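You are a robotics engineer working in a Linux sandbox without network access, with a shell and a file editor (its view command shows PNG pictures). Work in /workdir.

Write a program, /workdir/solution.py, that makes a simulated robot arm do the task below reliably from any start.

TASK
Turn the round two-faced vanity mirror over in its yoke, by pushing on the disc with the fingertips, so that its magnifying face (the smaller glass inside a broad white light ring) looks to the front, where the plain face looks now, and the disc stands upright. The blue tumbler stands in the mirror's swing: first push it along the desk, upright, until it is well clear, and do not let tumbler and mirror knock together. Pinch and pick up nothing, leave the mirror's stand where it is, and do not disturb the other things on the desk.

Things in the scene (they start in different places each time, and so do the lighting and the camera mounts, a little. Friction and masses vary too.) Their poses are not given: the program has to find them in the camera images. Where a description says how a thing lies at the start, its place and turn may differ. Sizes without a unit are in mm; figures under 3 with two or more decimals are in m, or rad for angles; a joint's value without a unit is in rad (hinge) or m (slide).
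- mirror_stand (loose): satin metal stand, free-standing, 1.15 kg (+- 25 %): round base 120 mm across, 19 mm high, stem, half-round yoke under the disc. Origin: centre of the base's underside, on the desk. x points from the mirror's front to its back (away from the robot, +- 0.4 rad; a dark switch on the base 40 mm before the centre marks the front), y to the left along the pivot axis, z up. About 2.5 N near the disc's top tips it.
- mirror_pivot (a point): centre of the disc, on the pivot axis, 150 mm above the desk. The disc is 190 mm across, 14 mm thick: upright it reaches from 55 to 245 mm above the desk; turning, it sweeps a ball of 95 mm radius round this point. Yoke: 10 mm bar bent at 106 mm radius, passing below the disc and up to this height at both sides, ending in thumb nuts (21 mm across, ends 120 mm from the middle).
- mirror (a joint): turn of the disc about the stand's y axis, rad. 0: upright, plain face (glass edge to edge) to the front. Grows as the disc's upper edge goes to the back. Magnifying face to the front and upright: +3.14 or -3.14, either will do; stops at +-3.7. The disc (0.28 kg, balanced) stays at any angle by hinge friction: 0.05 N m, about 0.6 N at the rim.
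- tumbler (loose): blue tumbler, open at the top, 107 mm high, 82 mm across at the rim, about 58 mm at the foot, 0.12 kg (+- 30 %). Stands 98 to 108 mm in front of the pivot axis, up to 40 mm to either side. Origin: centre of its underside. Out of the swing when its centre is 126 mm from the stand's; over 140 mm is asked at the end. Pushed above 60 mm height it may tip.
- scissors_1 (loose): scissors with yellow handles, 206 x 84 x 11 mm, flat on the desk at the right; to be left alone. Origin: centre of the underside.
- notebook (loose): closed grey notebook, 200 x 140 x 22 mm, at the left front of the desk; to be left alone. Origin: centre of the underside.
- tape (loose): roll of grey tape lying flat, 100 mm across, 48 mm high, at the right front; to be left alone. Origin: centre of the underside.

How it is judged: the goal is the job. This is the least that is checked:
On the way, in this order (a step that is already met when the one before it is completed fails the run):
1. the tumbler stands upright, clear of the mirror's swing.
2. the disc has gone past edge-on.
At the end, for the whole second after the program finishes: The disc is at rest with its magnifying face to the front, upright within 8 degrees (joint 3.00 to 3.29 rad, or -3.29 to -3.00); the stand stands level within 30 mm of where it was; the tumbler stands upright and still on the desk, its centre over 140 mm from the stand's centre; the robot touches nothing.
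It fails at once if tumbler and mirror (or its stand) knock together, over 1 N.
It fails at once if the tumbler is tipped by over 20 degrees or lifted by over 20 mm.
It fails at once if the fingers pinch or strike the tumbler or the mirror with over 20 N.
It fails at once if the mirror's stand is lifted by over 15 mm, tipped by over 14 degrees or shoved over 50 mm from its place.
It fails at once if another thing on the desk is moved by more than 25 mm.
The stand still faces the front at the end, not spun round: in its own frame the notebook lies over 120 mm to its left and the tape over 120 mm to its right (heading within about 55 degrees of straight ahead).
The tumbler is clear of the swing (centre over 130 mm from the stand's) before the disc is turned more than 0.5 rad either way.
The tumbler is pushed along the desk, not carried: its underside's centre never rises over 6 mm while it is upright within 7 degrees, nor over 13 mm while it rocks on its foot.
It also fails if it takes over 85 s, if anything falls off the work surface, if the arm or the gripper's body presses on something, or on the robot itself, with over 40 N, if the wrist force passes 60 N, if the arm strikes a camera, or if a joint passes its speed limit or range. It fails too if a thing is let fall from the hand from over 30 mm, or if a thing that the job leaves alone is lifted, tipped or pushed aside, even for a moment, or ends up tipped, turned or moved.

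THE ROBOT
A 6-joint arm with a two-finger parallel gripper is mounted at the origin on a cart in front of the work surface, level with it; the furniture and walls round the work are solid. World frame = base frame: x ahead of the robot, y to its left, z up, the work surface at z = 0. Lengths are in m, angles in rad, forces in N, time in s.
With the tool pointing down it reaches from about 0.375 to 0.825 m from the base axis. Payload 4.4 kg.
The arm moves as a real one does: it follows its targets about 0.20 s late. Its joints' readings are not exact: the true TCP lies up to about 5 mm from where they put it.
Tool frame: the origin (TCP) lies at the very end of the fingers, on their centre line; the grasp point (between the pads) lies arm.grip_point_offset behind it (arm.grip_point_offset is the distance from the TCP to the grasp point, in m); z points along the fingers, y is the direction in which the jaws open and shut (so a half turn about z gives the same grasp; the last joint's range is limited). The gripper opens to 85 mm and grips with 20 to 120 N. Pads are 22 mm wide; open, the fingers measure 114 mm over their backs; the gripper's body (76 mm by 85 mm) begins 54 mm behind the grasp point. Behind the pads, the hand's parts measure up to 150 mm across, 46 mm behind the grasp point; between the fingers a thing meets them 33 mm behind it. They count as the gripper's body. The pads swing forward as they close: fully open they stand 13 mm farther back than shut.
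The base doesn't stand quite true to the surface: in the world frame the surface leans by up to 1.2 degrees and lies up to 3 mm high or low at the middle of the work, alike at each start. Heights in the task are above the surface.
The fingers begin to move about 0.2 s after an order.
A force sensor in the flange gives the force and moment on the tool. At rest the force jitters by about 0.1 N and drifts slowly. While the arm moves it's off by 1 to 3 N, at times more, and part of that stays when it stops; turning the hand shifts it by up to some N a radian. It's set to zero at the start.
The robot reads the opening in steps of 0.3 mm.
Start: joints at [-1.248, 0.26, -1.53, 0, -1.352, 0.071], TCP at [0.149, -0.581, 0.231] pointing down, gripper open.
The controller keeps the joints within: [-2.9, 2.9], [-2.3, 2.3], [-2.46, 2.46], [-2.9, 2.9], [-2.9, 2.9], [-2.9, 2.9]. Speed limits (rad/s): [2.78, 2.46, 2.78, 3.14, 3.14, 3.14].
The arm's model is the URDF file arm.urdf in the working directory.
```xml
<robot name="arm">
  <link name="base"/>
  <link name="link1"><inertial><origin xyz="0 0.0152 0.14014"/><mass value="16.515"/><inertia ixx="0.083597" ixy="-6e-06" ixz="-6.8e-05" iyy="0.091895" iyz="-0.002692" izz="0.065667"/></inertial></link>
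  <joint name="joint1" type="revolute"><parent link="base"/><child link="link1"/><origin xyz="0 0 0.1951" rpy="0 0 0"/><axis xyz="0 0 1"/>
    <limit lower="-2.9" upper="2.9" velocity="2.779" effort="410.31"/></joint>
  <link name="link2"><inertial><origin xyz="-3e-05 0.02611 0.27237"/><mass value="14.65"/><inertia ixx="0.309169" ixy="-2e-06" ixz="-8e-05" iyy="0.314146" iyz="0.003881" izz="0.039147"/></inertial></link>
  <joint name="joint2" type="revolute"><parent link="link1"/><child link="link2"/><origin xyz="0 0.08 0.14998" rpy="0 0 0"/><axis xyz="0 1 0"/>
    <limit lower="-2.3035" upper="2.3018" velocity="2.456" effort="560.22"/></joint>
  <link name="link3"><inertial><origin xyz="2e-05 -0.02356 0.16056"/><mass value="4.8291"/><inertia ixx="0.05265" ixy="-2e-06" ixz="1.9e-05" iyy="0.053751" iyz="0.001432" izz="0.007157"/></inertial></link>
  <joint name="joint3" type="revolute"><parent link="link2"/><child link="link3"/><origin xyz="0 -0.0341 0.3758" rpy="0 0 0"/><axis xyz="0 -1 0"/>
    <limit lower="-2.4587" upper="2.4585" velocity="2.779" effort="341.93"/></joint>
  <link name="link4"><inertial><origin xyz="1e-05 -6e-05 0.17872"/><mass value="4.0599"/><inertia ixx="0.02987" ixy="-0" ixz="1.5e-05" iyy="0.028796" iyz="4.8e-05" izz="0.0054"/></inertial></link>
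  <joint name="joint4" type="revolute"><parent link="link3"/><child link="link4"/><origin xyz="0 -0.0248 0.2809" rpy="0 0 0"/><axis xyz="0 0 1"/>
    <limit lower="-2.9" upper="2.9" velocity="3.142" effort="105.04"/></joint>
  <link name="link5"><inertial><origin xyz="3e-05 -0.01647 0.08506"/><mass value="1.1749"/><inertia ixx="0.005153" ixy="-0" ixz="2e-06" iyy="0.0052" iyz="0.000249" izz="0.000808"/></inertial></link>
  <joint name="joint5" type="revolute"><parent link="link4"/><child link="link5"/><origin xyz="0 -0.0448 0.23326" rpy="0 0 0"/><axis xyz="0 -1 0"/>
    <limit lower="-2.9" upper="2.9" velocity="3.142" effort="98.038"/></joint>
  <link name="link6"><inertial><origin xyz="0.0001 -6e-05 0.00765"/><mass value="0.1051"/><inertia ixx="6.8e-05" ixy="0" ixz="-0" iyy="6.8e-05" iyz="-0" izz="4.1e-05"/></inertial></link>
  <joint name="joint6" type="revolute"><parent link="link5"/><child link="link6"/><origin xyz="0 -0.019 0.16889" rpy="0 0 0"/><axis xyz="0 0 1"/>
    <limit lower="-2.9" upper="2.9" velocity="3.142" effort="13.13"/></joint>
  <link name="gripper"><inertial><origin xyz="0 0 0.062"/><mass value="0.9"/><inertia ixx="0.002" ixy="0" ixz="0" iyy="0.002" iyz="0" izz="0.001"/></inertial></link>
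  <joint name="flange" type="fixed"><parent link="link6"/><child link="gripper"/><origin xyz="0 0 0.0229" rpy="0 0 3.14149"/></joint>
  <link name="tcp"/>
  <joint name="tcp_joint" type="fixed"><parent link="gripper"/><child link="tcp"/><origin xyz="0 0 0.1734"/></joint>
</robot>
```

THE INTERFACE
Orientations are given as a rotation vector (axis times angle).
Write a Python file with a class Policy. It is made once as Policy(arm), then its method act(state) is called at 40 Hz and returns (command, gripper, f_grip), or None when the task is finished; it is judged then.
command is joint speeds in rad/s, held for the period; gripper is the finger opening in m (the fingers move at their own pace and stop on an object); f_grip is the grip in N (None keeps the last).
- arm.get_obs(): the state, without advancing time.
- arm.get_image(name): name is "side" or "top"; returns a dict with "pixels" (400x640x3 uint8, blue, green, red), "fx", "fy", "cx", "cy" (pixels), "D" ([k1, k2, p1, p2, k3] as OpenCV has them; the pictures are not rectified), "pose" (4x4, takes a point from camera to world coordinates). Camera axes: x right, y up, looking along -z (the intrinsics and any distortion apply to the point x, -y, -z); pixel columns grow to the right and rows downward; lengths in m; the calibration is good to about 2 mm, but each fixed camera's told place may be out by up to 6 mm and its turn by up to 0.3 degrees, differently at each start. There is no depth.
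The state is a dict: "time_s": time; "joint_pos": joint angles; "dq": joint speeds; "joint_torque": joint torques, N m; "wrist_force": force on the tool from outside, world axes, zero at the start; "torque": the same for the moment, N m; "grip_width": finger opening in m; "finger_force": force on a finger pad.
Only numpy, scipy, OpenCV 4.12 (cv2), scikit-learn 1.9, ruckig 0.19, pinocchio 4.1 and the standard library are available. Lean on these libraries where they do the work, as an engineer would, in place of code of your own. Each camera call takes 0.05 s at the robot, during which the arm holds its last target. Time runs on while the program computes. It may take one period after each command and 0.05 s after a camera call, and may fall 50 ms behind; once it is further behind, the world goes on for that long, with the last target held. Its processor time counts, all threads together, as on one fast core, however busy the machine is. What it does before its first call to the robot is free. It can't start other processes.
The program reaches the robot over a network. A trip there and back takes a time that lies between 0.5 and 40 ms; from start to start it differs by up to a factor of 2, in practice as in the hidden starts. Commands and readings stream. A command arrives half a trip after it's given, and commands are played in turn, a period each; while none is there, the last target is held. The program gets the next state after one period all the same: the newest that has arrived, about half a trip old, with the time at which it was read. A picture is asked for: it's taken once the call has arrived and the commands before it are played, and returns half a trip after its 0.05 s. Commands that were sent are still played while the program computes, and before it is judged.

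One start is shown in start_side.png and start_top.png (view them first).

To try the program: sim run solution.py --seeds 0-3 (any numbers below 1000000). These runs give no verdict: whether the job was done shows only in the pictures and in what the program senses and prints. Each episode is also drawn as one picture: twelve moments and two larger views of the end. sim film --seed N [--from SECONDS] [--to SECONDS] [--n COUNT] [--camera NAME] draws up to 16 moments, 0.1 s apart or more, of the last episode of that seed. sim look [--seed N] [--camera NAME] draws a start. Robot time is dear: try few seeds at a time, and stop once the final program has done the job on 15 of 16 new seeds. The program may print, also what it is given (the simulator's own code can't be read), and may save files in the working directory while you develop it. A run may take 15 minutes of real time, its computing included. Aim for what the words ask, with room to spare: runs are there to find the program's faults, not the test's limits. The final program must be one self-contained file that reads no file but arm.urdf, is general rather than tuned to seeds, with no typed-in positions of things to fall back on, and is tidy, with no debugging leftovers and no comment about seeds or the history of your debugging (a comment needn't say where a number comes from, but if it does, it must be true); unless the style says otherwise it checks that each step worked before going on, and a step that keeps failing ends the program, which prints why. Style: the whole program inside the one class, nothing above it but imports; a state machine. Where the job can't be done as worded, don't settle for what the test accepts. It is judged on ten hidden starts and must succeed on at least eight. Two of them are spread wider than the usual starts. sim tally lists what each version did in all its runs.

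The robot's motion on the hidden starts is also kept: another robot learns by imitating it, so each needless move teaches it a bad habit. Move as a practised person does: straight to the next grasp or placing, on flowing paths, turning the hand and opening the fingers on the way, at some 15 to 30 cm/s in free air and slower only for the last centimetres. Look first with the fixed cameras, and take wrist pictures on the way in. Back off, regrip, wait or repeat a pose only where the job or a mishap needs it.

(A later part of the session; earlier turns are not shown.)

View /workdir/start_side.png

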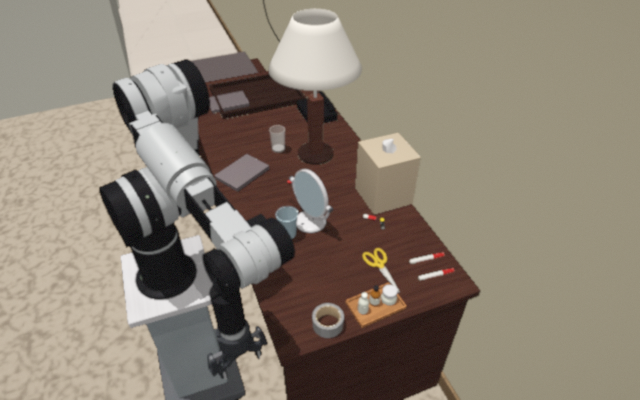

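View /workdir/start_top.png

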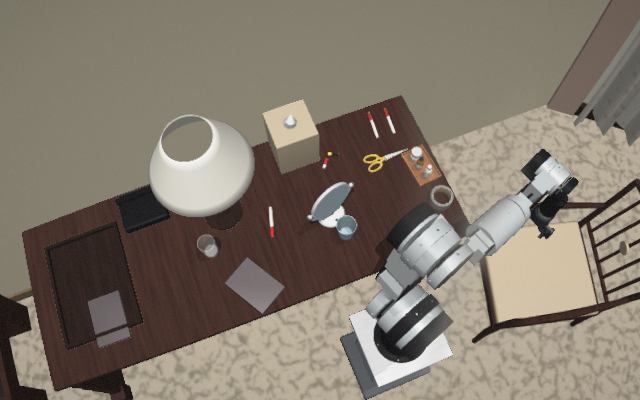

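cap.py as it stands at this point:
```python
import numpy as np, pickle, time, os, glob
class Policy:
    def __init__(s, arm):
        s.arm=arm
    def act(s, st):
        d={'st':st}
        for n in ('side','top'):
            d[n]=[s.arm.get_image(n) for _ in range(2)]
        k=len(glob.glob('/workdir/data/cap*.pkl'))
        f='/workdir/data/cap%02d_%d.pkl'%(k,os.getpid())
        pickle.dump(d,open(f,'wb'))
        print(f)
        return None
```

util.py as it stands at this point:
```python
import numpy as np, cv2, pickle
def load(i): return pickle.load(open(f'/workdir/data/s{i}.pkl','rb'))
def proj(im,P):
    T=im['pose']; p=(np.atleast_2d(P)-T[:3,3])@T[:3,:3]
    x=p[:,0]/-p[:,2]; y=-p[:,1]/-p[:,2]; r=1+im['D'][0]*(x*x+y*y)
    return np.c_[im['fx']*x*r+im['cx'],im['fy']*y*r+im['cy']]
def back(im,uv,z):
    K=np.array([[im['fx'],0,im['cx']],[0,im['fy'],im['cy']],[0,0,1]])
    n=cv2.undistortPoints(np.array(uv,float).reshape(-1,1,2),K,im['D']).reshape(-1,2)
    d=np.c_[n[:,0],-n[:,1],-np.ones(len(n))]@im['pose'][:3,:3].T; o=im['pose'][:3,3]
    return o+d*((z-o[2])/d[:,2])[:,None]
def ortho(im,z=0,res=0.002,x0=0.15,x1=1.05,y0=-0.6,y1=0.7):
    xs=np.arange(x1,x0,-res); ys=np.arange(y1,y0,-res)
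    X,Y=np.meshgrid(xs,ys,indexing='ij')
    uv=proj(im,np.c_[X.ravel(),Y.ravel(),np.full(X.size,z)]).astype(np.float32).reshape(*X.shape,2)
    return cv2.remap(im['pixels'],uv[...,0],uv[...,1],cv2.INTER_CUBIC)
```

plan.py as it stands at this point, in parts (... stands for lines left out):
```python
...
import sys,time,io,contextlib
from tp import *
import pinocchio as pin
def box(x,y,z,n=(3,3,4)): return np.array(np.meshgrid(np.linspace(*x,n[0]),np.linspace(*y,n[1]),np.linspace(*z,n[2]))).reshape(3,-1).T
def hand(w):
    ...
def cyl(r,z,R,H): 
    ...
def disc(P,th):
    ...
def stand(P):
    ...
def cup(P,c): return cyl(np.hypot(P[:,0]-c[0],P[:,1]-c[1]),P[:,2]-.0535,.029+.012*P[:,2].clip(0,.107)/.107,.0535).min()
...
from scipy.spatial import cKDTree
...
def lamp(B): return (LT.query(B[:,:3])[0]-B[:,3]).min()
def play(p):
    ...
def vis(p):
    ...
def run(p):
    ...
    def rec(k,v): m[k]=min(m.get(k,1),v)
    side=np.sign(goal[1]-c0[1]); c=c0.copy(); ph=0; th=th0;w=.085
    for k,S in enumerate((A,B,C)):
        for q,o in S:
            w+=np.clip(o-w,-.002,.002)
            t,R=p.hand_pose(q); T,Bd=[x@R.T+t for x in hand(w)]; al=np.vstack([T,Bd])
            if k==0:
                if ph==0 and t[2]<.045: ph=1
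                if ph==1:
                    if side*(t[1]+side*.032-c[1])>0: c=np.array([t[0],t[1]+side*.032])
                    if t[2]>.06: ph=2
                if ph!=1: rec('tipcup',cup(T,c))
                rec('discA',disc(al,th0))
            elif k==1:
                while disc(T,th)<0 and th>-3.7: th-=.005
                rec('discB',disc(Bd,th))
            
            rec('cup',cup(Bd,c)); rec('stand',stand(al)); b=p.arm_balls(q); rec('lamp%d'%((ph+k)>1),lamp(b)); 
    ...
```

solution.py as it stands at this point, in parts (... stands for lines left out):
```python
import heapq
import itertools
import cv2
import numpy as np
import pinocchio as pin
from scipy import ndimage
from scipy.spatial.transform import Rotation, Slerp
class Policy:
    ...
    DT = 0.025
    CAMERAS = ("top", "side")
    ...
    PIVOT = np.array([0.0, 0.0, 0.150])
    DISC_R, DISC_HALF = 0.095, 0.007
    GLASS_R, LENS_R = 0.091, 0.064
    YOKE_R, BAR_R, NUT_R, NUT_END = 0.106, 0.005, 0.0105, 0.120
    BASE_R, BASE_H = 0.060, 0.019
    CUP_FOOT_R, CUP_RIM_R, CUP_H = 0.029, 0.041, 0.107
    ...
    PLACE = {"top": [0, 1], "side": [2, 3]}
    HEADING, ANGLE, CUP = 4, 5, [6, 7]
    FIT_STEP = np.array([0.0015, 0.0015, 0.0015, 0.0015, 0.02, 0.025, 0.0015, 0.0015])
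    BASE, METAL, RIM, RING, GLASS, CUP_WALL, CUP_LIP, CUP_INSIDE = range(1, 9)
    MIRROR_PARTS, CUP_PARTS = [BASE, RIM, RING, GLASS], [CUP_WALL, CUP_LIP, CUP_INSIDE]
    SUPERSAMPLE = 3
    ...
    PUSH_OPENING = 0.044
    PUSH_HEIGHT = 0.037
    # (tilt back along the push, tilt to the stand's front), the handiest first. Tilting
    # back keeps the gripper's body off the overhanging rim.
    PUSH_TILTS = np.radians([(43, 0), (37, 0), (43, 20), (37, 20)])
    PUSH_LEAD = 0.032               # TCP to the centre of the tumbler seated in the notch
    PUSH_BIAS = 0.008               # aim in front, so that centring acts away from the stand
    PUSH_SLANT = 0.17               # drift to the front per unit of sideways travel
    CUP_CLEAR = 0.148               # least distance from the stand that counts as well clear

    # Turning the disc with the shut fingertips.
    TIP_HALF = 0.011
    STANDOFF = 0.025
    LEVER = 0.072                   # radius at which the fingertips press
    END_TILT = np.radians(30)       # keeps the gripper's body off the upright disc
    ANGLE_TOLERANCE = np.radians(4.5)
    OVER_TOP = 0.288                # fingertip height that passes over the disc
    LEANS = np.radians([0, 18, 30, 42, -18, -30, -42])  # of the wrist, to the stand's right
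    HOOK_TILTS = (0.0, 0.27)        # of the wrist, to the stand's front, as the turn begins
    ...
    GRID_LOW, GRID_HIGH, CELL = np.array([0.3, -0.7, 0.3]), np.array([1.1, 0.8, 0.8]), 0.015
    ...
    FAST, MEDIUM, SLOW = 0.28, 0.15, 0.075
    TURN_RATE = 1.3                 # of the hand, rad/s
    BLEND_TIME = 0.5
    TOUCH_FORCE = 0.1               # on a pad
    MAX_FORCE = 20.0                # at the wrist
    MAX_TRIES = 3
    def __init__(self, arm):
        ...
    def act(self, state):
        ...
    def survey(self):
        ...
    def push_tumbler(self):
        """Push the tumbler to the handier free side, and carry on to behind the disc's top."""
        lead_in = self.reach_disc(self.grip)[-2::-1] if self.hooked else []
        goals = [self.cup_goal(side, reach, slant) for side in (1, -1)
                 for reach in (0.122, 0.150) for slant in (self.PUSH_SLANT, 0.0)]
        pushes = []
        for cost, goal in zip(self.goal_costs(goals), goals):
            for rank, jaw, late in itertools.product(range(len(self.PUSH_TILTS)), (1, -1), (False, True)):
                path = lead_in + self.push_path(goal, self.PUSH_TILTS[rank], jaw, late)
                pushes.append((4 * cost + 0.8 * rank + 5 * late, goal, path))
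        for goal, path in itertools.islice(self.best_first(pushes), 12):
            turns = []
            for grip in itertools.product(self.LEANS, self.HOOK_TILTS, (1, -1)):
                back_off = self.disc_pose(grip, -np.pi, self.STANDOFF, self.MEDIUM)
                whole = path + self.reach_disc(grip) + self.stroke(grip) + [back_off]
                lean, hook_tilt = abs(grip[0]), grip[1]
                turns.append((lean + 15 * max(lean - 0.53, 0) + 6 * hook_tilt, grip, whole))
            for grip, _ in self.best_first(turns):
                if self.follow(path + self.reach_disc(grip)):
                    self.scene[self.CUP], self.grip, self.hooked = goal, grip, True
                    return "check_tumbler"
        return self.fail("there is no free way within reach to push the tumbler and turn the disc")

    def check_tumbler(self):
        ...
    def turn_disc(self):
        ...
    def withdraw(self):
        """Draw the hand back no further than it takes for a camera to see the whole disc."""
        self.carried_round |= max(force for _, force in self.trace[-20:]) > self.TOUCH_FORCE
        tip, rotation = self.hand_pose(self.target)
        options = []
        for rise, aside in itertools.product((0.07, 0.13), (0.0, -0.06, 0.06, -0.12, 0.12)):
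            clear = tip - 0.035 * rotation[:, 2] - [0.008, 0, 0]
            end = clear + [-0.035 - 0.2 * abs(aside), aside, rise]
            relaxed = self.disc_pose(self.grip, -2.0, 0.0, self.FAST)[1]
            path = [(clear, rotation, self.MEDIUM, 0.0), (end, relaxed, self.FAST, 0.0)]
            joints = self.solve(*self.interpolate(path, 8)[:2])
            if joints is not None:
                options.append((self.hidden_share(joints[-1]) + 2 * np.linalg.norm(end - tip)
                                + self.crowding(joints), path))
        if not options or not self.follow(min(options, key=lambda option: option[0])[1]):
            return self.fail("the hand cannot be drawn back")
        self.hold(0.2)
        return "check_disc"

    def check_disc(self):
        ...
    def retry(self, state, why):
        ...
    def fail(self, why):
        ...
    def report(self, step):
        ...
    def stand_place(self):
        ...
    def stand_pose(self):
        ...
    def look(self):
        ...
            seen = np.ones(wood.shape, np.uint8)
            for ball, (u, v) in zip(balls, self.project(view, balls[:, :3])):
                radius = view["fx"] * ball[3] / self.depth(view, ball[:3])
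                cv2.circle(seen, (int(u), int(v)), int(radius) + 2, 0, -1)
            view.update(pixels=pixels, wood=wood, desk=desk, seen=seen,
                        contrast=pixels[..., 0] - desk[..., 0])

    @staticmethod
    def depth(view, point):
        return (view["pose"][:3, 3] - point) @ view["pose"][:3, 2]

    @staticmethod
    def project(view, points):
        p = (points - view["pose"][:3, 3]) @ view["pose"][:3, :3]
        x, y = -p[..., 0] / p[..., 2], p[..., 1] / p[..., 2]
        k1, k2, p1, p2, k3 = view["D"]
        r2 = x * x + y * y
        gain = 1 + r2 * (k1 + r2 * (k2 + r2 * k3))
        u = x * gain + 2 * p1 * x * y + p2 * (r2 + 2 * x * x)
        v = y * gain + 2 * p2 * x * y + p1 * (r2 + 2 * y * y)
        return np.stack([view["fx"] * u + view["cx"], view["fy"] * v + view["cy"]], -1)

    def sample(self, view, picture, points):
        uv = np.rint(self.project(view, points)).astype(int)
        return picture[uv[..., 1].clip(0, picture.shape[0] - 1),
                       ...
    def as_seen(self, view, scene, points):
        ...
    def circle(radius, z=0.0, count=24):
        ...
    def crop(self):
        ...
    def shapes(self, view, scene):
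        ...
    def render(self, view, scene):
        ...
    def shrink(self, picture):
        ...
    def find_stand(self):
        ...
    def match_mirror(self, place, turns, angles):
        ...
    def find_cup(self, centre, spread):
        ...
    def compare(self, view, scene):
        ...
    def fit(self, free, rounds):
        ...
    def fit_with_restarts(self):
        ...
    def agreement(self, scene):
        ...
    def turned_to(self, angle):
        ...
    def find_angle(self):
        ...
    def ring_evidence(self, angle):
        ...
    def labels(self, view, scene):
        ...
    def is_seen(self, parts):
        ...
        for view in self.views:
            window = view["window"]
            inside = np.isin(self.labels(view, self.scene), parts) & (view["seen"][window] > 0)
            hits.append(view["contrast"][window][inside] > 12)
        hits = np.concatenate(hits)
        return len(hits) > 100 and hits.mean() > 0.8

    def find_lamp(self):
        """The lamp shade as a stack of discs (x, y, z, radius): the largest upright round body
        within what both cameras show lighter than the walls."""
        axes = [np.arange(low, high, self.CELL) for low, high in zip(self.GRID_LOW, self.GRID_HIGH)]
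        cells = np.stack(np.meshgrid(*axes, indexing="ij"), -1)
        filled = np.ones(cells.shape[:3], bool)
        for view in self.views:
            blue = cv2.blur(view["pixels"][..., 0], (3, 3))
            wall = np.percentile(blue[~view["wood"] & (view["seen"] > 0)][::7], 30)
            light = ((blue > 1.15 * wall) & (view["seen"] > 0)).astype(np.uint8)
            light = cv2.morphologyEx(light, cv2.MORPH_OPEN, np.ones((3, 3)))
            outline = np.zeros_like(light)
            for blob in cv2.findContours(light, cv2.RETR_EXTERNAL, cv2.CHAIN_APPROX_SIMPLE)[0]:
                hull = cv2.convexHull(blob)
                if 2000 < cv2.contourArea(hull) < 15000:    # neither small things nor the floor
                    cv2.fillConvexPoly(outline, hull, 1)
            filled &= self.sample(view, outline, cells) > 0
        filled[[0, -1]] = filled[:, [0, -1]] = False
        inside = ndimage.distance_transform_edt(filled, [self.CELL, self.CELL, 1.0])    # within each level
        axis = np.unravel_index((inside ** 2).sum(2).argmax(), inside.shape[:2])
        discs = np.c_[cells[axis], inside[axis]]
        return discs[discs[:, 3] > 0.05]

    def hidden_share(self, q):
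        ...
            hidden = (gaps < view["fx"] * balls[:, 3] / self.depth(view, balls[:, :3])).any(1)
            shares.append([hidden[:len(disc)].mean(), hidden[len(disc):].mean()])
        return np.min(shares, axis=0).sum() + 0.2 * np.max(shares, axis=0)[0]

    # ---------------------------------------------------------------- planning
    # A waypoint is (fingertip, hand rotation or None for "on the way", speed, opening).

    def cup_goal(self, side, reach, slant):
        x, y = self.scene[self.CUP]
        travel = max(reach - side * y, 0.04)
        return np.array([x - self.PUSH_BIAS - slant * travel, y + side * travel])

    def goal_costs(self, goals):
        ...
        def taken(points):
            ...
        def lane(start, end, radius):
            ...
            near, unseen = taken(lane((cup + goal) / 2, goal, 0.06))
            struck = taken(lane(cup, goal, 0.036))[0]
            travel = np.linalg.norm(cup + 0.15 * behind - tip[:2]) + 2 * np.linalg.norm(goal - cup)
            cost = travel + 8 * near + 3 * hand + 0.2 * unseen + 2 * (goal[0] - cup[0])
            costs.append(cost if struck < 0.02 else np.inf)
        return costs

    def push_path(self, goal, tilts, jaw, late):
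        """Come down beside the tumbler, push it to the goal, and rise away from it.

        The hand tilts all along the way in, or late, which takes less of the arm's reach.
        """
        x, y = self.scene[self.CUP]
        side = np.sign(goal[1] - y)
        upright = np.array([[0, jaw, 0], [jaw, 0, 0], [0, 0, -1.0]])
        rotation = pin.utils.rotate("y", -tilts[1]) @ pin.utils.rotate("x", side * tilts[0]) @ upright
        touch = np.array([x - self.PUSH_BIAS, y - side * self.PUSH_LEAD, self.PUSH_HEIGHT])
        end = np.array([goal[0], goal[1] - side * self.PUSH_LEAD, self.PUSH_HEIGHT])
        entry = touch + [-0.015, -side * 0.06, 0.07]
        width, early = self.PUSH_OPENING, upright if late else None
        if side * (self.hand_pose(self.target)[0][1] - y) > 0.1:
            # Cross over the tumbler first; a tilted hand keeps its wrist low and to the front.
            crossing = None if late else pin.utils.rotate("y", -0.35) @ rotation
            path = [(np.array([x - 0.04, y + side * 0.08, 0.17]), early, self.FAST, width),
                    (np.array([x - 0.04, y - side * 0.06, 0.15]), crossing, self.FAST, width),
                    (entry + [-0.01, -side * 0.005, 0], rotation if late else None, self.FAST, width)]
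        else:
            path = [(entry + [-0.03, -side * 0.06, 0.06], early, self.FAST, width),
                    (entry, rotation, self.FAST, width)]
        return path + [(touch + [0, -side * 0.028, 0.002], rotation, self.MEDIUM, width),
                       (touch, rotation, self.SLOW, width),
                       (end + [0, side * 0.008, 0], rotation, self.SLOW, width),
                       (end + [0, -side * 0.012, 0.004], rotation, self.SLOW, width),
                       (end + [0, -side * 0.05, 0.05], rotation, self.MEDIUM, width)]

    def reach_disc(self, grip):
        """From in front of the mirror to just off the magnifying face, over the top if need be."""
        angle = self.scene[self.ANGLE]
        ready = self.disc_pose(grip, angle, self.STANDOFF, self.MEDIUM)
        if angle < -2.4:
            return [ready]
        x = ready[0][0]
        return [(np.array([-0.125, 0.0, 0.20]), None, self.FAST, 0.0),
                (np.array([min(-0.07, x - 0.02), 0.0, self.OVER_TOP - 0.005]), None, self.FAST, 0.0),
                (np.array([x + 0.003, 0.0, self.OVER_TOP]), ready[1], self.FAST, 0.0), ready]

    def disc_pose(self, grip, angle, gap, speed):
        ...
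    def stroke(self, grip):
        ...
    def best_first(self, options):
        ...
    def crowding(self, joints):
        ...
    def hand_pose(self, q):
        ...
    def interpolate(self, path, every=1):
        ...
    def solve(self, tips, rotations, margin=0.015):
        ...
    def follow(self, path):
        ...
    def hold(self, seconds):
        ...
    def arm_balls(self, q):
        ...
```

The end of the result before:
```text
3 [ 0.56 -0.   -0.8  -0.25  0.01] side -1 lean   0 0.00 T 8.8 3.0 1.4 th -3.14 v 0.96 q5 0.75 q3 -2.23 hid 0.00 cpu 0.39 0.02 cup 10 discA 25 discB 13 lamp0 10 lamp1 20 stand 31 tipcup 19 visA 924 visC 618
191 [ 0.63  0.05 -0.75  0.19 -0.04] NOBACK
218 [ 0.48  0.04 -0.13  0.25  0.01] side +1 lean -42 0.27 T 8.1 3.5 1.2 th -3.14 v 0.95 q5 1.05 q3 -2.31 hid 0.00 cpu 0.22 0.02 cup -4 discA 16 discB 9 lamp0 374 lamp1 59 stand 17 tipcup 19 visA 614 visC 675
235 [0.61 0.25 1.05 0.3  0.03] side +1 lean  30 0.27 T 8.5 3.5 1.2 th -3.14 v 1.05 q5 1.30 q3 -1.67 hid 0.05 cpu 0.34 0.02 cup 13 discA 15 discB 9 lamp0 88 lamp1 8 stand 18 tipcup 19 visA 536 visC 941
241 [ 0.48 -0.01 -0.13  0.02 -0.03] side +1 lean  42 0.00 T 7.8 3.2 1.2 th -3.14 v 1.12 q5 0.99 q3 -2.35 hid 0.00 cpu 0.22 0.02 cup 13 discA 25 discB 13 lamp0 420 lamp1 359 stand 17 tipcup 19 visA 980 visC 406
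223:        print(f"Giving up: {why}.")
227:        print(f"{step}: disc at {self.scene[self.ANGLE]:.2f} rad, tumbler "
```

```bash
cd /workdir; export OMP_NUM_THREADS=1; python - <<'E'
s=open('solution.py').read()
s=s.replace('''                lean, hook_tilt = abs(grip[0]), grip[1]
                turns.append((lean + 15 * max(lean - 0.53, 0) + 6 * hook_tilt, grip, whole))
''','''                turns.append((self.grip_cost(grip, goal), grip, whole))
''')
s=s.replace('''    def reach_disc(''','''    @staticmethod
    def grip_cost(grip, cup):
        """An upright hand is best; one that leans far over the tumbler would touch it."""
        lean, hook_tilt, _ = grip
        if -lean * np.sign(cup[1]) > 0.6:
            return np.inf
        return abs(lean) + 15 * max(abs(lean) - 0.6, 0) + 6 * hook_tilt

    def reach_disc(''')
s=s.replace("path = [(clear, rotation, self.MEDIUM, 0.0), (end","path = [(clear, None, self.MEDIUM, 0.0), (end")
open('solution.py','w').write(s)
s=open('plan.py').read()
s=s.replace("            rec('cup',cup(Bd,c))","            if k==2: rec('discC',disc(Bd,th))\n            rec('cup',cup(Bd,c))")
open('plan.py','w').write(s)
E
python plan.py 250 > o.txt; grep -E 'NO|lamp. (-|[0-1]?[0-9] )|(cup|discA|discB|discC|stand) (-|[0-4]( |$))|lean +-?42|\+1 lean -30' o.txt; grep -o 'discC [0-9-]*' o.txt | sort | uniq -c
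```

```text
3 [ 0.56 -0.   -0.8  -0.25  0.01] side -1 lean   0 0.00 T 8.8 3.0 1.4 th -3.14 v 0.96 q5 0.75 q3 -2.23 hid 0.00 cpu 0.38 0.02 cup 10 discA 25 discB 13 discC 13 lamp0 10 lamp1 20 stand 31 tipcup 19 visA 924 visC 618
186 [ 0.52  0.03 -0.18  0.22  0.  ] side +1 lean -30 0.27 T 8.1 3.4 1.2 th -3.15 v 0.94 q5 0.92 q3 -2.30 hid 0.03 cpu 0.23 0.02 cup 11 discA 15 discB 10 discC 13 lamp0 359 lamp1 73 stand 18 tipcup 20 visA 807 visC 551
191 [ 0.63  0.05 -0.75  0.19 -0.04] side +1 lean  42 0.00 T 9.1 4.3 2.0 th -3.14 v 2.23 q5 0.13 q3 -2.42 hid 0.02 cpu 0.29 0.01 cup 13 discA 23 discB 13 discC 13 lamp0 203 lamp1 230 stand 17 tipcup 19 visA 640 visC 886
218 [ 0.48  0.04 -0.13  0.25  0.01] NOPLAN
235 [0.61 0.25 1.05 0.3  0.03] side +1 lean  30 0.27 T 8.5 3.5 1.2 th -3.14 v 1.05 q5 1.30 q3 -1.67 hid 0.05 cpu 0.29 0.02 cup 13 discA 15 discB 9 discC 13 lamp0 88 lamp1 8 stand 18 tipcup 19 visA 536 visC 941
241 [ 0.48 -0.01 -0.13  0.02 -0.03] side +1 lean  42 0.00 T 7.8 3.2 1.2 th -3.14 v 1.12 q5 0.99 q3 -2.34 hid 0.00 cpu 0.20 0.02 cup 13 discA 25 discB 13 discC 13 lamp0 420 lamp1 359 stand 17 tipcup 19 visA 980 visC 406
    249 discC 13
```

```bash
cd /workdir; sim run solution.py --seeds 100-107 | grep -v -e printed
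```

```text
seed 100: ran (15.31 s, 0.94 s of it while the program computed)
  peaks (forces smoothed over 0.04 s; joint_speed as a share of its limit): {'wrist_N': 1.47, 'joint_speed': 0.34}
    Found: disc at 0.13 rad, tumbler 99 mm from the stand, stand 0 mm from its place.
    Pushed: disc at 0.13 rad, tumbler 171 mm from the stand, stand 0 mm from its place.
    Turned: disc at -3.19 rad, tumbler 174 mm from the stand, stand 1 mm from its place.
seed 101: ran (14.96 s, 0.89 s of it while the program computed)
  peaks (forces smoothed over 0.04 s; joint_speed as a share of its limit): {'wrist_N': 1.51, 'joint_speed': 0.3}
    Found: disc at 0.27 rad, tumbler 111 mm from the stand, stand 0 mm from its place.
    Pushed: disc at 0.27 rad, tumbler 168 mm from the stand, stand 0 mm from its place.
    Turned: disc at -3.16 rad, tumbler 168 mm from the stand, stand 1 mm from its place.
seed 102: ran (15.55 s, 0.95 s of it while the program computed)
  peaks (forces smoothed over 0.04 s; joint_speed as a share of its limit): {'wrist_N': 1.51, 'joint_speed': 0.36}
    Found: disc at 0.29 rad, tumbler 101 mm from the stand, stand 0 mm from its place.
    Pushed: disc at 0.29 rad, tumbler 169 mm from the stand, stand 0 mm from its place.
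    Turned: disc at -3.14 rad, tumbler 166 mm from the stand, stand 1 mm from its place.
seed 103: ran (15.12 s, 0.97 s of it while the program computed)
  peaks (forces smoothed over 0.04 s; joint_speed as a share of its limit): {'wrist_N': 1.55, 'joint_speed': 0.24}
    Found: disc at 0.14 rad, tumbler 107 mm from the stand, stand 0 mm from its place.
    Pushed: disc at 0.14 rad, tumbler 191 mm from the stand, stand 0 mm from its place.
    Turned: disc at -3.14 rad, tumbler 190 mm from the stand, stand 2 mm from its place.
seed 104: ran (14.58 s, 0.94 s of it while the program computed)
  peaks (forces smoothed over 0.04 s; joint_speed as a share of its limit): {'wrist_N': 1.37, 'joint_speed': 0.29}
    Found: disc at 0.11 rad, tumbler 106 mm from the stand, stand 0 mm from its place.
    Pushed: disc at 0.11 rad, tumbler 178 mm from the stand, stand 0 mm from its place.
    Turned: disc at -3.11 rad, tumbler 179 mm from the stand, stand 1 mm from its place.
seed 105: ran (15.66 s, 0.94 s of it while the program computed)
  peaks (forces smoothed over 0.04 s; joint_speed as a share of its limit): {'wrist_N': 1.52, 'joint_speed': 0.32}
    Found: disc at 0.09 rad, tumbler 108 mm from the stand, stand 0 mm from its place.
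    Pushed: disc at 0.09 rad, tumbler 179 mm from the stand, stand 0 mm from its place.
    Turned: disc at -3.18 rad, tumbler 181 mm from the stand, stand 0 mm from its place.
seed 106: ran (14.61 s, 0.84 s of it while the program computed)
  peaks (forces smoothed over 0.04 s; joint_speed as a share of its limit): {'wrist_N': 1.45, 'joint_speed': 0.29}
    Found: disc at -0.06 rad, tumbler 103 mm from the stand, stand 0 mm from its place.
    Pushed: disc at -0.06 rad, tumbler 173 mm from the stand, stand 0 mm from its place.
    Turned: disc at -3.17 rad, tumbler 176 mm from the stand, stand 2 mm from its place.
seed 107: ran (14.83 s, 0.86 s of it while the program computed)
  peaks (forces smoothed over 0.04 s; joint_speed as a share of its limit): {'wrist_N': 1.52, 'joint_speed': 0.25}
    Found: disc at -0.14 rad, tumbler 111 mm from the stand, stand 0 mm from its place.
    Pushed: disc at -0.14 rad, tumbler 179 mm from the stand, stand 0 mm from its place.
    Turned: disc at -3.15 rad, tumbler 177 mm from the stand, stand 2 mm from its place.
seed 100 drawn, picture: /workdir/pics/film_34_100.png
seed 101 drawn, picture: /workdir/pics/film_34_101.png
seed 102 drawn, picture: /workdir/pics/film_34_102.png
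seed 103 drawn, picture: /workdir/pics/film_34_103.png
seed 104 drawn, picture: /workdir/pics/film_34_104.png
seed 105 drawn, picture: /workdir/pics/film_34_105.png
seed 106 drawn, picture: /workdir/pics/film_34_106.png
seed 107 drawn, picture: /workdir/pics/film_34_107.png
8 run
```

```bash
cd /workdir; sim run solution.py --seeds 108-115 | grep -v -e printed -e drawn; python - <<'E'
import cv2,glob,numpy as np
T=[]
for s in range(100,116):
    a=cv2.imread(glob.glob(f'pics/film_*_{s}.png')[0])
    t=np.hstack([a[675+140:675+320,190:460],a[675+150:675+330,790:1020]]).astype(float)
    t=(255*(t/255)**.7).astype(np.uint8); cv2.putText(t,str(s),(2,14),0,.5,(0,255,255)); T.append(t)
cv2.imwrite('pics/ends.png',cv2.resize(np.vstack([np.hstack(T[i:i+3] if i<15 else [T[15],T[15]*0,T[15]*0]) for i in range(0,16,3)]),None,fx=1.3,fy=1.3,interpolation=cv2.INTER_CUBIC))
E
```

View /workdir/pics/ends.png

```text
seed 108: ran (15.67 s, 0.94 s of it while the program computed)
  peaks (forces smoothed over 0.04 s; joint_speed as a share of its limit): {'wrist_N': 1.64, 'joint_speed': 0.25}
    Found: disc at 0.00 rad, tumbler 113 mm from the stand, stand 0 mm from its place.
    Pushed: disc at 0.00 rad, tumbler 178 mm from the stand, stand 0 mm from its place.
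    Turned: disc at -3.16 rad, tumbler 177 mm from the stand, stand 2 mm from its place.
seed 109: ran (8.26 s, 0.78 s of it while the program computed)
  peaks (forces smoothed over 0.04 s; joint_speed as a share of its limit): {'wrist_N': 25.17, 'joint_speed': 0.25}
    Found: disc at 0.08 rad, tumbler 106 mm from the stand, stand 0 mm from its place.
    Giving up: the hand ran into something.
seed 110: ran (14.44 s, 0.88 s of it while the program computed)
  peaks (forces smoothed over 0.04 s; joint_speed as a share of its limit): {'wrist_N': 1.38, 'joint_speed': 0.29}
    Found: disc at -0.17 rad, tumbler 110 mm from the stand, stand 0 mm from its place.
    Pushed: disc at -0.17 rad, tumbler 175 mm from the stand, stand 0 mm from its place.
    Turned: disc at -3.12 rad, tumbler 175 mm from the stand, stand 0 mm from its place.
seed 111: ran (15.22 s, 0.77 s of it while the program computed)
  peaks (forces smoothed over 0.04 s; joint_speed as a share of its limit): {'wrist_N': 1.35, 'joint_speed': 0.32}
    Found: disc at -0.09 rad, tumbler 106 mm from the stand, stand 0 mm from its place.
    Pushed: disc at -0.09 rad, tumbler 172 mm from the stand, stand 0 mm from its place.
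    Turned: disc at -3.13 rad, tumbler 173 mm from the stand, stand 1 mm from its place.
seed 112: ran (15.16 s, 0.84 s of it while the program computed)
  peaks (forces smoothed over 0.04 s; joint_speed as a share of its limit): {'wrist_N': 1.4, 'joint_speed': 0.28}
    Found: disc at -0.06 rad, tumbler 108 mm from the stand, stand 0 mm from its place.
    Pushed: disc at -0.06 rad, tumbler 180 mm from the stand, stand 0 mm from its place.
    Turned: disc at -3.13 rad, tumbler 179 mm from the stand, stand 1 mm from its place.
seed 113: ran (14.27 s, 0.86 s of it while the program computed)
  peaks (forces smoothed over 0.04 s; joint_speed as a share of its limit): {'wrist_N': 1.49, 'joint_speed': 0.29}
    Found: disc at -0.20 rad, tumbler 111 mm from the stand, stand 0 mm from its place.
    Pushed: disc at -0.20 rad, tumbler 171 mm from the stand, stand 0 mm from its place.
    Turned: disc at -3.16 rad, tumbler 172 mm from the stand, stand 0 mm from its place.
seed 114: ran (14.83 s, 0.92 s of it while the program computed)
  peaks (forces smoothed over 0.04 s; joint_speed as a share of its limit): {'wrist_N': 1.4, 'joint_speed': 0.35}
    Found: disc at 0.24 rad, tumbler 104 mm from the stand, stand 0 mm from its place.
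    Pushed: disc at 0.24 rad, tumbler 176 mm from the stand, stand 0 mm from its place.
    Turned: disc at -3.13 rad, tumbler 177 mm from the stand, stand 0 mm from its place.
seed 115: ran (15.54 s, 0.92 s of it while the program computed)
  peaks (forces smoothed over 0.04 s; joint_speed as a share of its limit): {'wrist_N': 1.45, 'joint_speed': 0.35}
    Found: disc at -0.11 rad, tumbler 113 mm from the stand, stand 0 mm from its place.
    Pushed: disc at -0.11 rad, tumbler 176 mm from the stand, stand 0 mm from its place.
    Turned: disc at -3.13 rad, tumbler 175 mm from the stand, stand 3 mm from its place.
8 run
```

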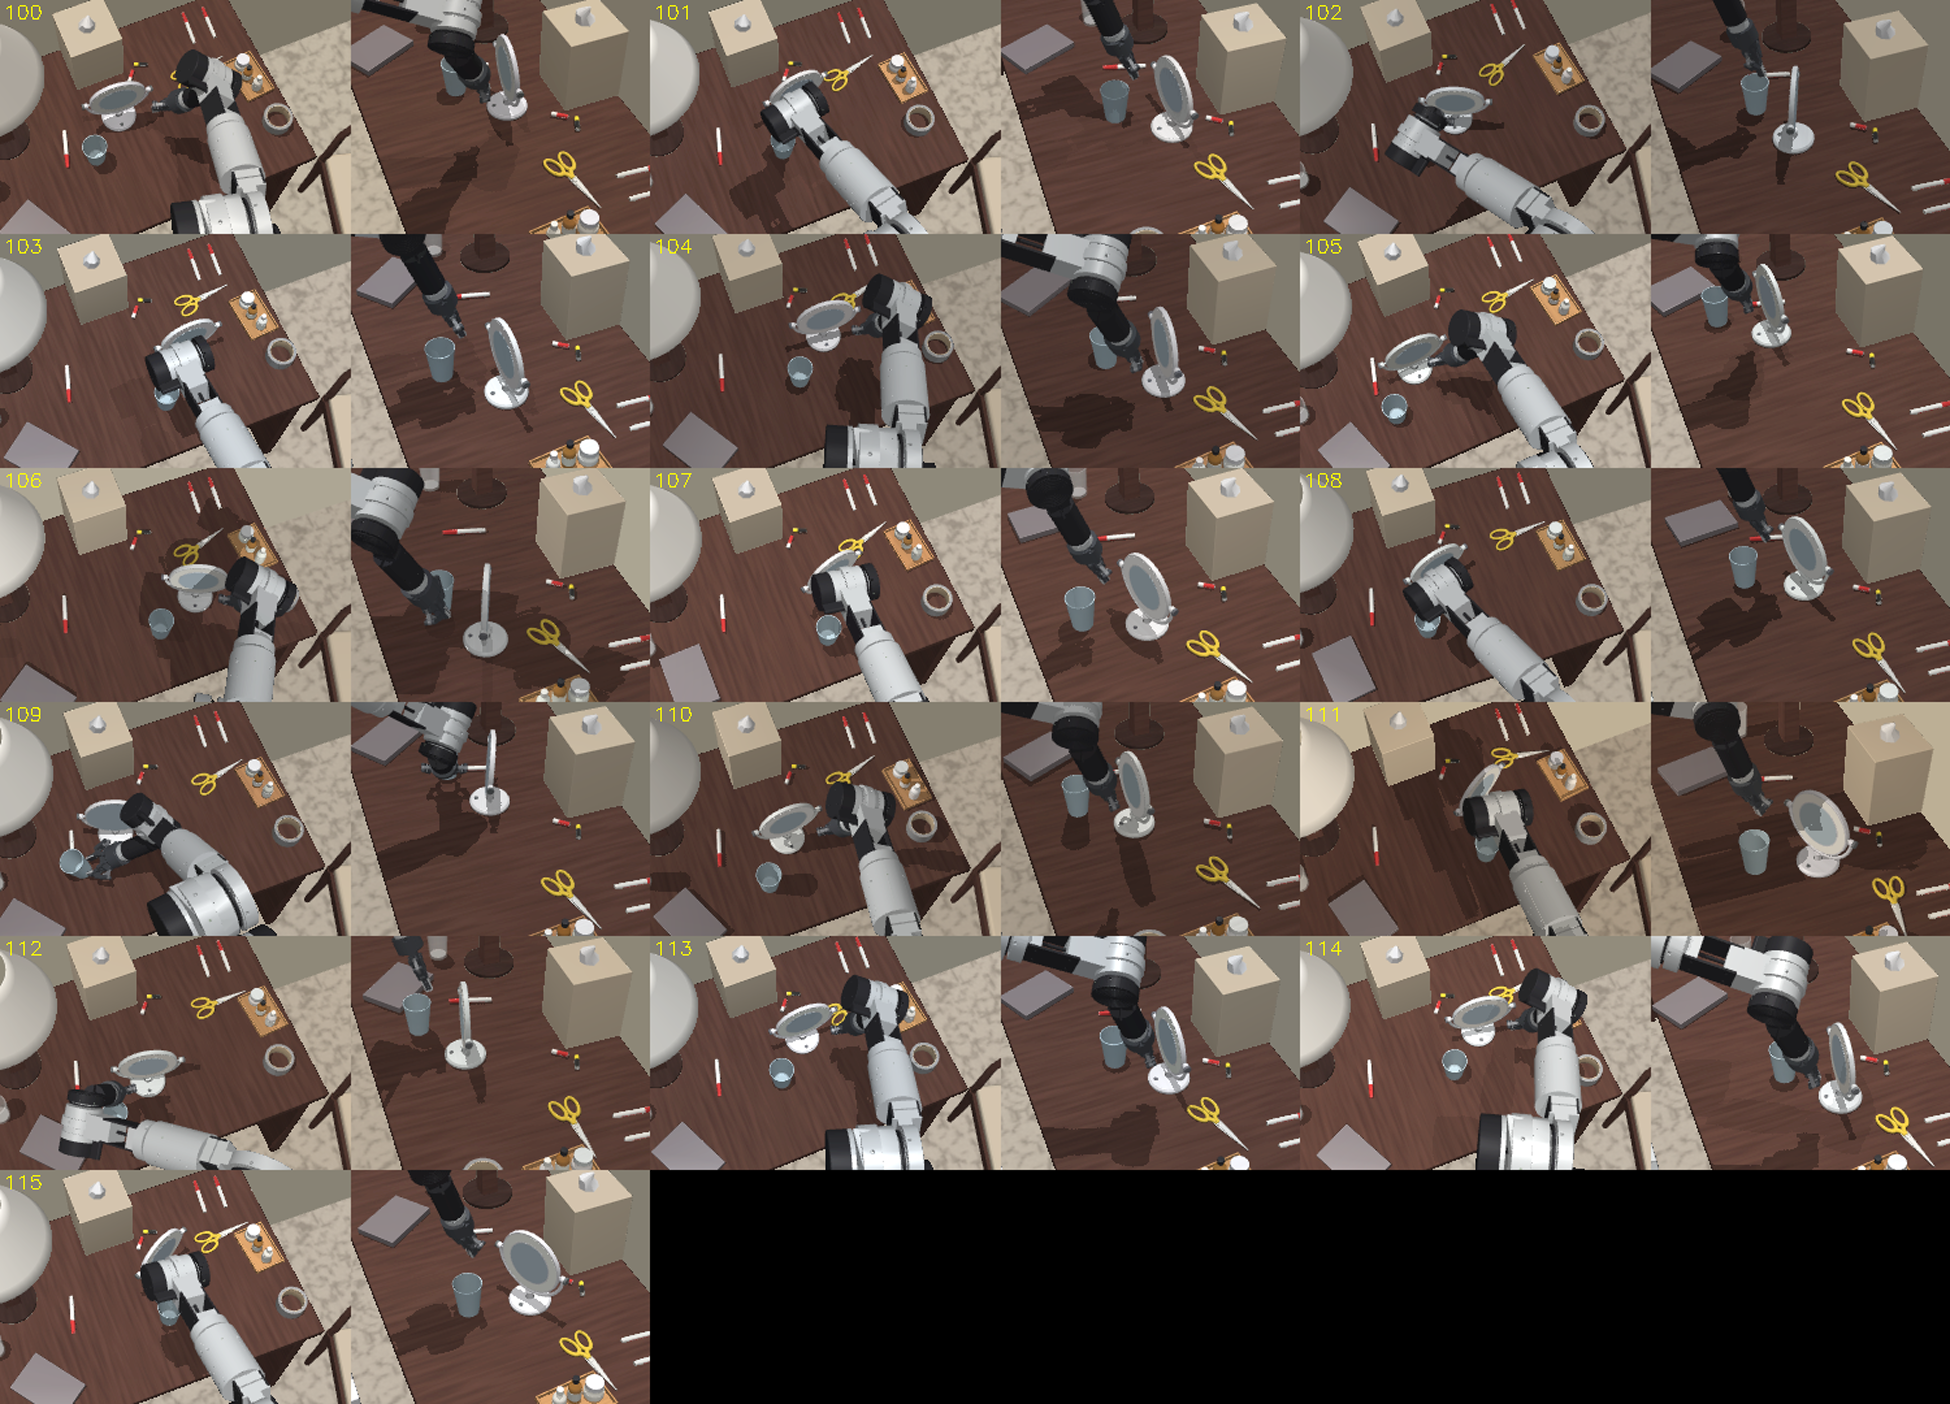

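```bash
cd /workdir; export OMP_NUM_THREADS=1; sim run cap.py --seeds 105,109 | grep -v -e peaks -e printed > c.txt; cat c.txt; for s in 105 109; do mv $(grep -A1 "seed $s" c.txt | tail -1) data/s$s.pkl; done
python - <<'E'
s=open('solution.py').read()
s=s.replace('''    PUSH_SLANT = 0.17               # drift to the front per unit of sideways travel
''','''    # (place to the side, drift to the front per unit of sideways travel), the handiest first.
    PUSH_LANES = ((0.122, 0.17), (0.105, 0.4), (0.125, 0.0), (0.150, 0.17))
    LANE_CLEAR = 0.047              # least distance from the tumbler's track to other things
''')
s=s.replace('''        goals = [self.cup_goal(side, reach, slant) for side in (1, -1)
                 for reach in (0.122, 0.150) for slant in (self.PUSH_SLANT, 0.0)]
''','').replace("for cost, goal in zip(self.goal_costs(goals), goals):","for cost, goal in self.cup_goals():").replace("(4 * cost + 0.8","(cost + 0.8")
a=s.index("    def cup_goal("); b=s.index("    def push_path")
s=s[:a]+'''    def cup_goals(self):
        """(cost, place) of each push that passes clear of other things and of the desk's edge."""
        cup, tip = self.scene[self.CUP], self.hand_pose(self.target)[0][:2]
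        taken, unseen = self.map_desk()

        def distances(points, start, end):
            along = np.clip((points - start) @ (end - start) / np.sum((end - start) ** 2), 0, 1)
            return np.linalg.norm(points - start - np.outer(along, end - start), axis=1)

        for side, (rank, (reach, slant)) in itertools.product((1, -1), enumerate(self.PUSH_LANES)):
            travel = max(reach - side * cup[1], 0.04)
            goal = cup + [-self.PUSH_BIAS - slant * travel, side * travel]
            behind = np.array([0, -side])
            room = distances(taken, cup + 0.3 * (goal - cup), goal).min(initial=1.0)
            hand_room = distances(taken, cup + 0.05 * behind, cup + 0.09 * behind).min(initial=1.0)
            if room > self.LANE_CLEAR:
                cost = 4 * np.linalg.norm(cup + 0.15 * behind - tip) + 8 * travel + 0.6 * rank
                cost += 150 * max(0.07 - room, 0) + 60 * max(0.04 - hand_room, 0)
                yield cost + 0.002 * np.sum(distances(unseen, cup, goal) < 0.05), goal

'''+s[b:]
s=s.replace('''    def find_lamp(''','''    def map_desk(self):
        """Stand-frame points round the tumbler that are not bare desk, and those no camera sees."""
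        points = np.moveaxis(np.mgrid[-0.28:0.0:0.004, -0.26:0.26:0.004, 0:1][..., 0], 0, -1)
        bare, shown = np.zeros((2, *points.shape[:2]), bool)
        for view in self.views:
            own = np.zeros_like(view["seen"])
            own[view["window"]] = cv2.dilate(self.labels(view, self.scene), np.ones((9, 9)))
            visible = (view["seen"] > 0) & (own == 0)
            shadow = (view["pixels"] < view["desk"]).all(2)
            world = self.as_seen(view, self.scene, points)
            bare |= self.sample(view, visible & (view["wood"] | shadow), world)
            shown |= self.sample(view, visible, world)
        taken = ndimage.binary_opening(shown & ~bare, np.ones((2, 2)))
        return points[taken][:, :2], points[~shown][:, :2]

    def find_lamp(''')
open('solution.py','w').write(s)
E
cat > dm.py <<'E'
from plan import *
T=[]
for i in [105,109]+list(range(14)):
    d=load(i); p=Policy(Arm(d)); p.obs=d['st']; p.target=d['st']['joint_pos']
    with contextlib.redirect_stdout(io.StringIO()): p.survey()
    tk,un=p.map_desk(); G=list(p.cup_goals()); c=p.scene[6:8].copy(); v=p.views[0]
    X,Y=np.meshgrid(np.arange(.06,-.3,-.0015),np.arange(.3,-.3,-.0015),indexing='ij')
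    im=p.sample(v,v['pixels'],p.as_seen(v,p.scene,np.stack([X,Y,0*X],-1))).astype(np.uint8).copy()
    px=lambda a:(int((.3-a[1])/.0015),int((.06-a[0])/.0015))
    for a in tk: cv2.circle(im,px(a),1,(255,0,255),-1)
    for a in un: cv2.circle(im,px(a),0,(255,255,0),-1)
    for _,g in G: cv2.circle(im,px(g),2,(0,255,0),-1)
    s=p.scene[[0,1,4,7]].round(2); r=run(p); cv2.circle(im,px(p.scene[6:8]),21,(0,255,255),1); cv2.putText(im,str(i),(2,14),0,.5,(0,255,255)); T.append(im)
    print(i,s,len(G),p.scene[6:8].round(3),r[:20],r[70:])
cv2.imwrite('pics/dm.png',np.vstack([np.hstack(T[i:i+4]) for i in (0,4,8,12)]))
E
python dm.py
```

View /workdir/pics/dm.png

```text
seed 105: ran (1.52 s)
    /workdir/data/cap01_2280.pkl
seed 109: ran (1.51 s)
    /workdir/data/cap00_2281.pkl
2 run
105 [ 0.61  0.18  0.02 -0.02] 8 [-0.137  0.122] side +1 lean  30 0.0 id 0.02 cpu 0.30 0.02 cup 13 discA 25 discB 13 discC 13 lamp0 203 lamp1 121 stand 18 tipcup 19 visA 897 visC 852
109 [ 0.63  0.14 -0.34 -0.02] 5 [-0.163  0.105] side +1 lean   0 0.2 id 0.00 cpu 0.25 0.02 cup 13 discA 17 discB 13 discC 13 lamp0 212 lamp1 80 stand 32 tipcup 20 visA 909 visC 495
0 [ 0.62 -0.01 -0.23  0.03] 8 [-0.124  0.122] side +1 lean  30 0.0 id 0.05 cpu 0.24 0.02 cup 13 discA 25 discB 13 discC 13 lamp0 347 lamp1 300 stand 16 tipcup 19 visA 955 visC 505
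1 [ 0.56  0.23  0.93 -0.01] 8 [-0.135  0.122] side +1 lean  18 0.2 id 0.03 cpu 0.29 0.02 cup 13 discA 18 discB 13 discC 13 lamp0 136 lamp1 76 stand 23 tipcup 20 visA 932 visC 958
2 [0.56 0.07 0.07 0.02] 8 [-0.128  0.122] side +1 lean  18 0.0 id 0.00 cpu 0.25 0.02 cup 12 discA 25 discB 13 discC 13 lamp0 307 lamp1 213 stand 19 tipcup 20 visA 935 visC 789
3 [ 0.66 -0.12 -0.14 -0.01] 8 [-0.137  0.122] side +1 lean  18 0.0 id 0.00 cpu 0.28 0.02 cup 13 discA 24 discB 13 discC 13 lamp0 449 lamp1 381 stand 23 tipcup 20 visA 641 visC 633
4 [ 0.62 -0.09 -0.47 -0.01] 8 [-0.133  0.122] side +1 lean  30 0.0 id 0.00 cpu 0.25 0.02 cup 13 discA 23 discB 13 discC 13 lamp0 404 lamp1 384 stand 18 tipcup 19 visA 962 visC 599
5 [ 0.67 -0.05 -0.21 -0.01] 8 [-0.14   0.122] side +1 lean  18 0.0 id 0.05 cpu 0.28 0.02 cup 14 discA 24 discB 13 discC 13 lamp0 365 lamp1 298 stand 23 tipcup 20 visA 942 visC 517
6 [ 0.59 -0.13  0.02  0.01] 7 [-0.125  0.122] side +1 lean   0 0.0 id 0.08 cpu 0.24 0.02 cup 12 discA 24 discB 13 discC 13 lamp0 459 lamp1 275 stand 17 tipcup 20 visA 648 visC 797
7 [ 0.61 -0.05 -0.78  0.03] 8 [-0.129  0.122] side +1 lean   0 0.0 id 0.02 cpu 0.25 0.02 cup 13 discA 24 discB 13 discC 13 lamp0 332 lamp1 154 stand 20 tipcup 20 visA 942 visC 438
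8 [ 0.52  0.03 -0.25 -0.01] 8 [-0.129  0.122] side +1 lean -18 0.0 id 0.02 cpu 0.23 0.02 cup 13 discA 24 discB 13 discC 13 lamp0 362 lamp1 113 stand 20 tipcup 20 visA 948 visC 552
9 [ 0.7  -0.15 -0.01  0.03] 7 [-0.125  0.122] side +1 lean   0 0.0 id 0.12 cpu 0.25 0.02 cup 13 discA 24 discB 13 discC 13 lamp0 421 lamp1 279 stand 18 tipcup 20 visA 896 visC 912
10 [ 0.55  0.07 -0.06 -0.03] 8 [-0.137  0.122] side +1 lean  30 0.0 id 0.02 cpu 0.27 0.02 cup 12 discA 25 discB 13 discC 13 lamp0 318 lamp1 240 stand 18 tipcup 20 visA 944 visC 690
11 [ 0.55 -0.01 -0.5   0.03] 8 [-0.131  0.122] side +1 lean   0 0.0 id 0.00 cpu 0.24 0.02 cup 12 discA 22 discB 13 discC 13 lamp0 351 lamp1 186 stand 23 tipcup 20 visA 940 visC 532
12 [ 0.64  0.06 -0.54 -0.02] 8 [-0.138  0.122] side +1 lean   0 0.0 id 0.05 cpu 0.28 0.02 cup 14 discA 23 discB 13 discC 13 lamp0 247 lamp1 133 stand 28 tipcup 20 visA 891 visC 437
13 [ 0.72  0.09 -0.01  0.04] 8 [-0.131  0.122] side +1 lean  18 0.0 id 0.08 cpu 0.28 0.02 cup 12 discA 22 discB 13 discC 13 lamp0 241 lamp1 171 stand 23 tipcup 20 visA 914 visC 895
```

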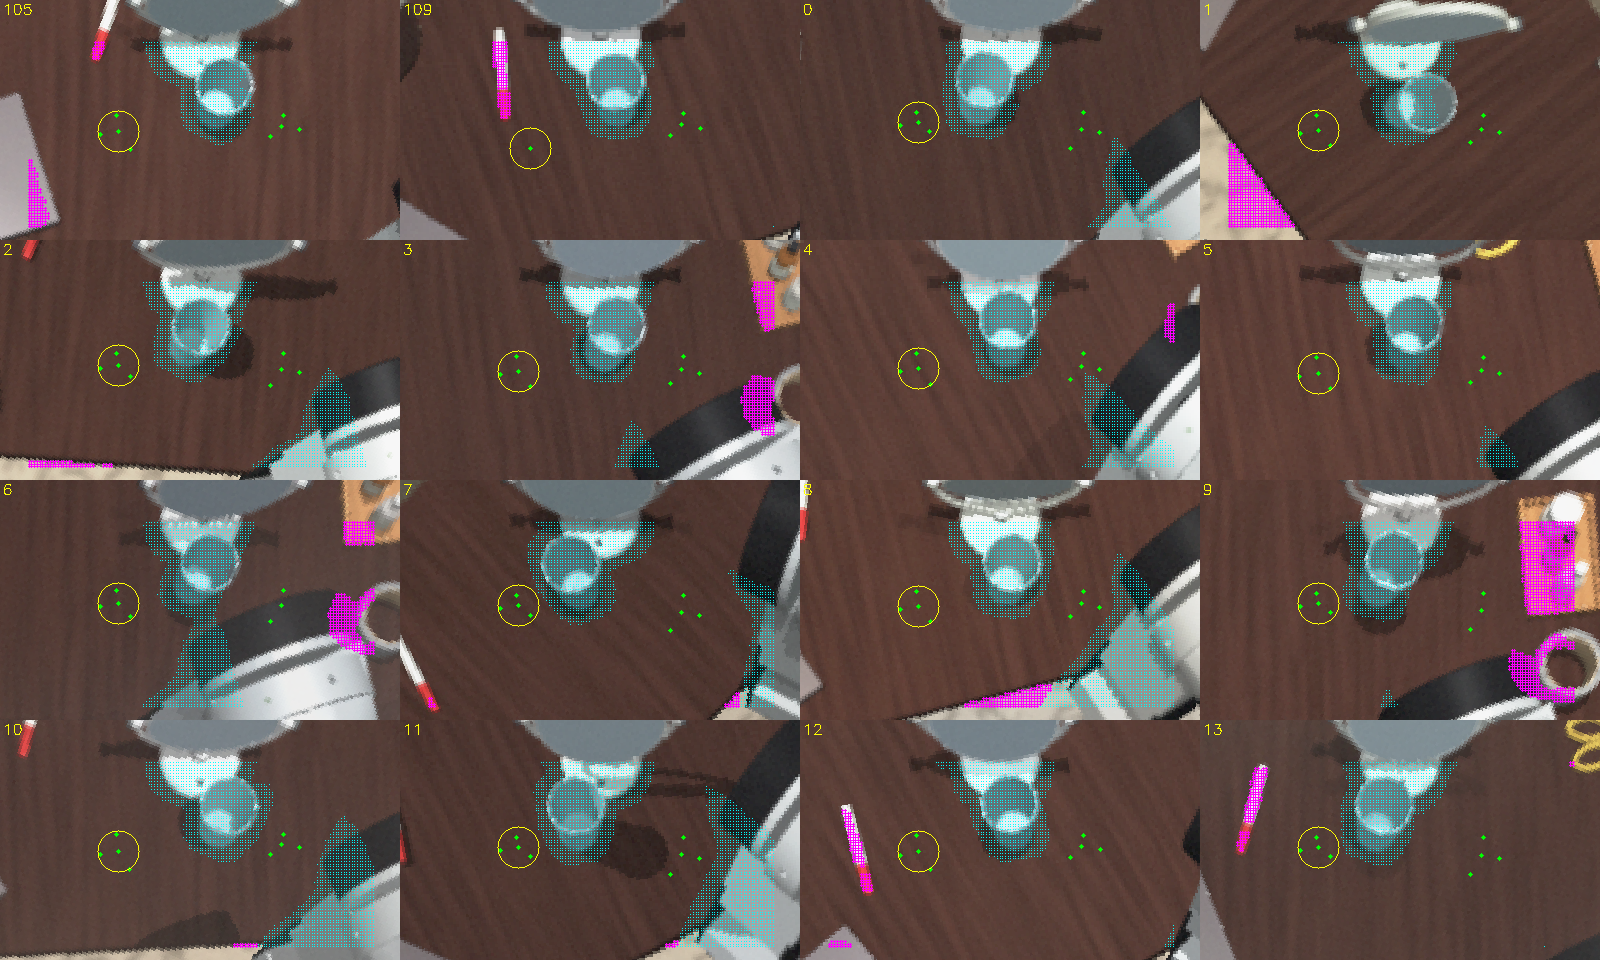

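```bash
cd /workdir; export OMP_NUM_THREADS=1; python - <<'E'
from util import *
R=[]
for z in (0.05,0.065,0.08,0.095):
    R.append(np.hstack([ortho(load(0)[n][0],z,0.0008,0.5,0.78,-0.48,-0.25) for n in ('top','side')]))
im=np.hstack([np.vstack(R[:2]),np.vstack(R[2:])]); im[::50]=(0,255,0); cv2.imwrite('pics/b.png',im)
E
```

View /workdir/pics/b.png

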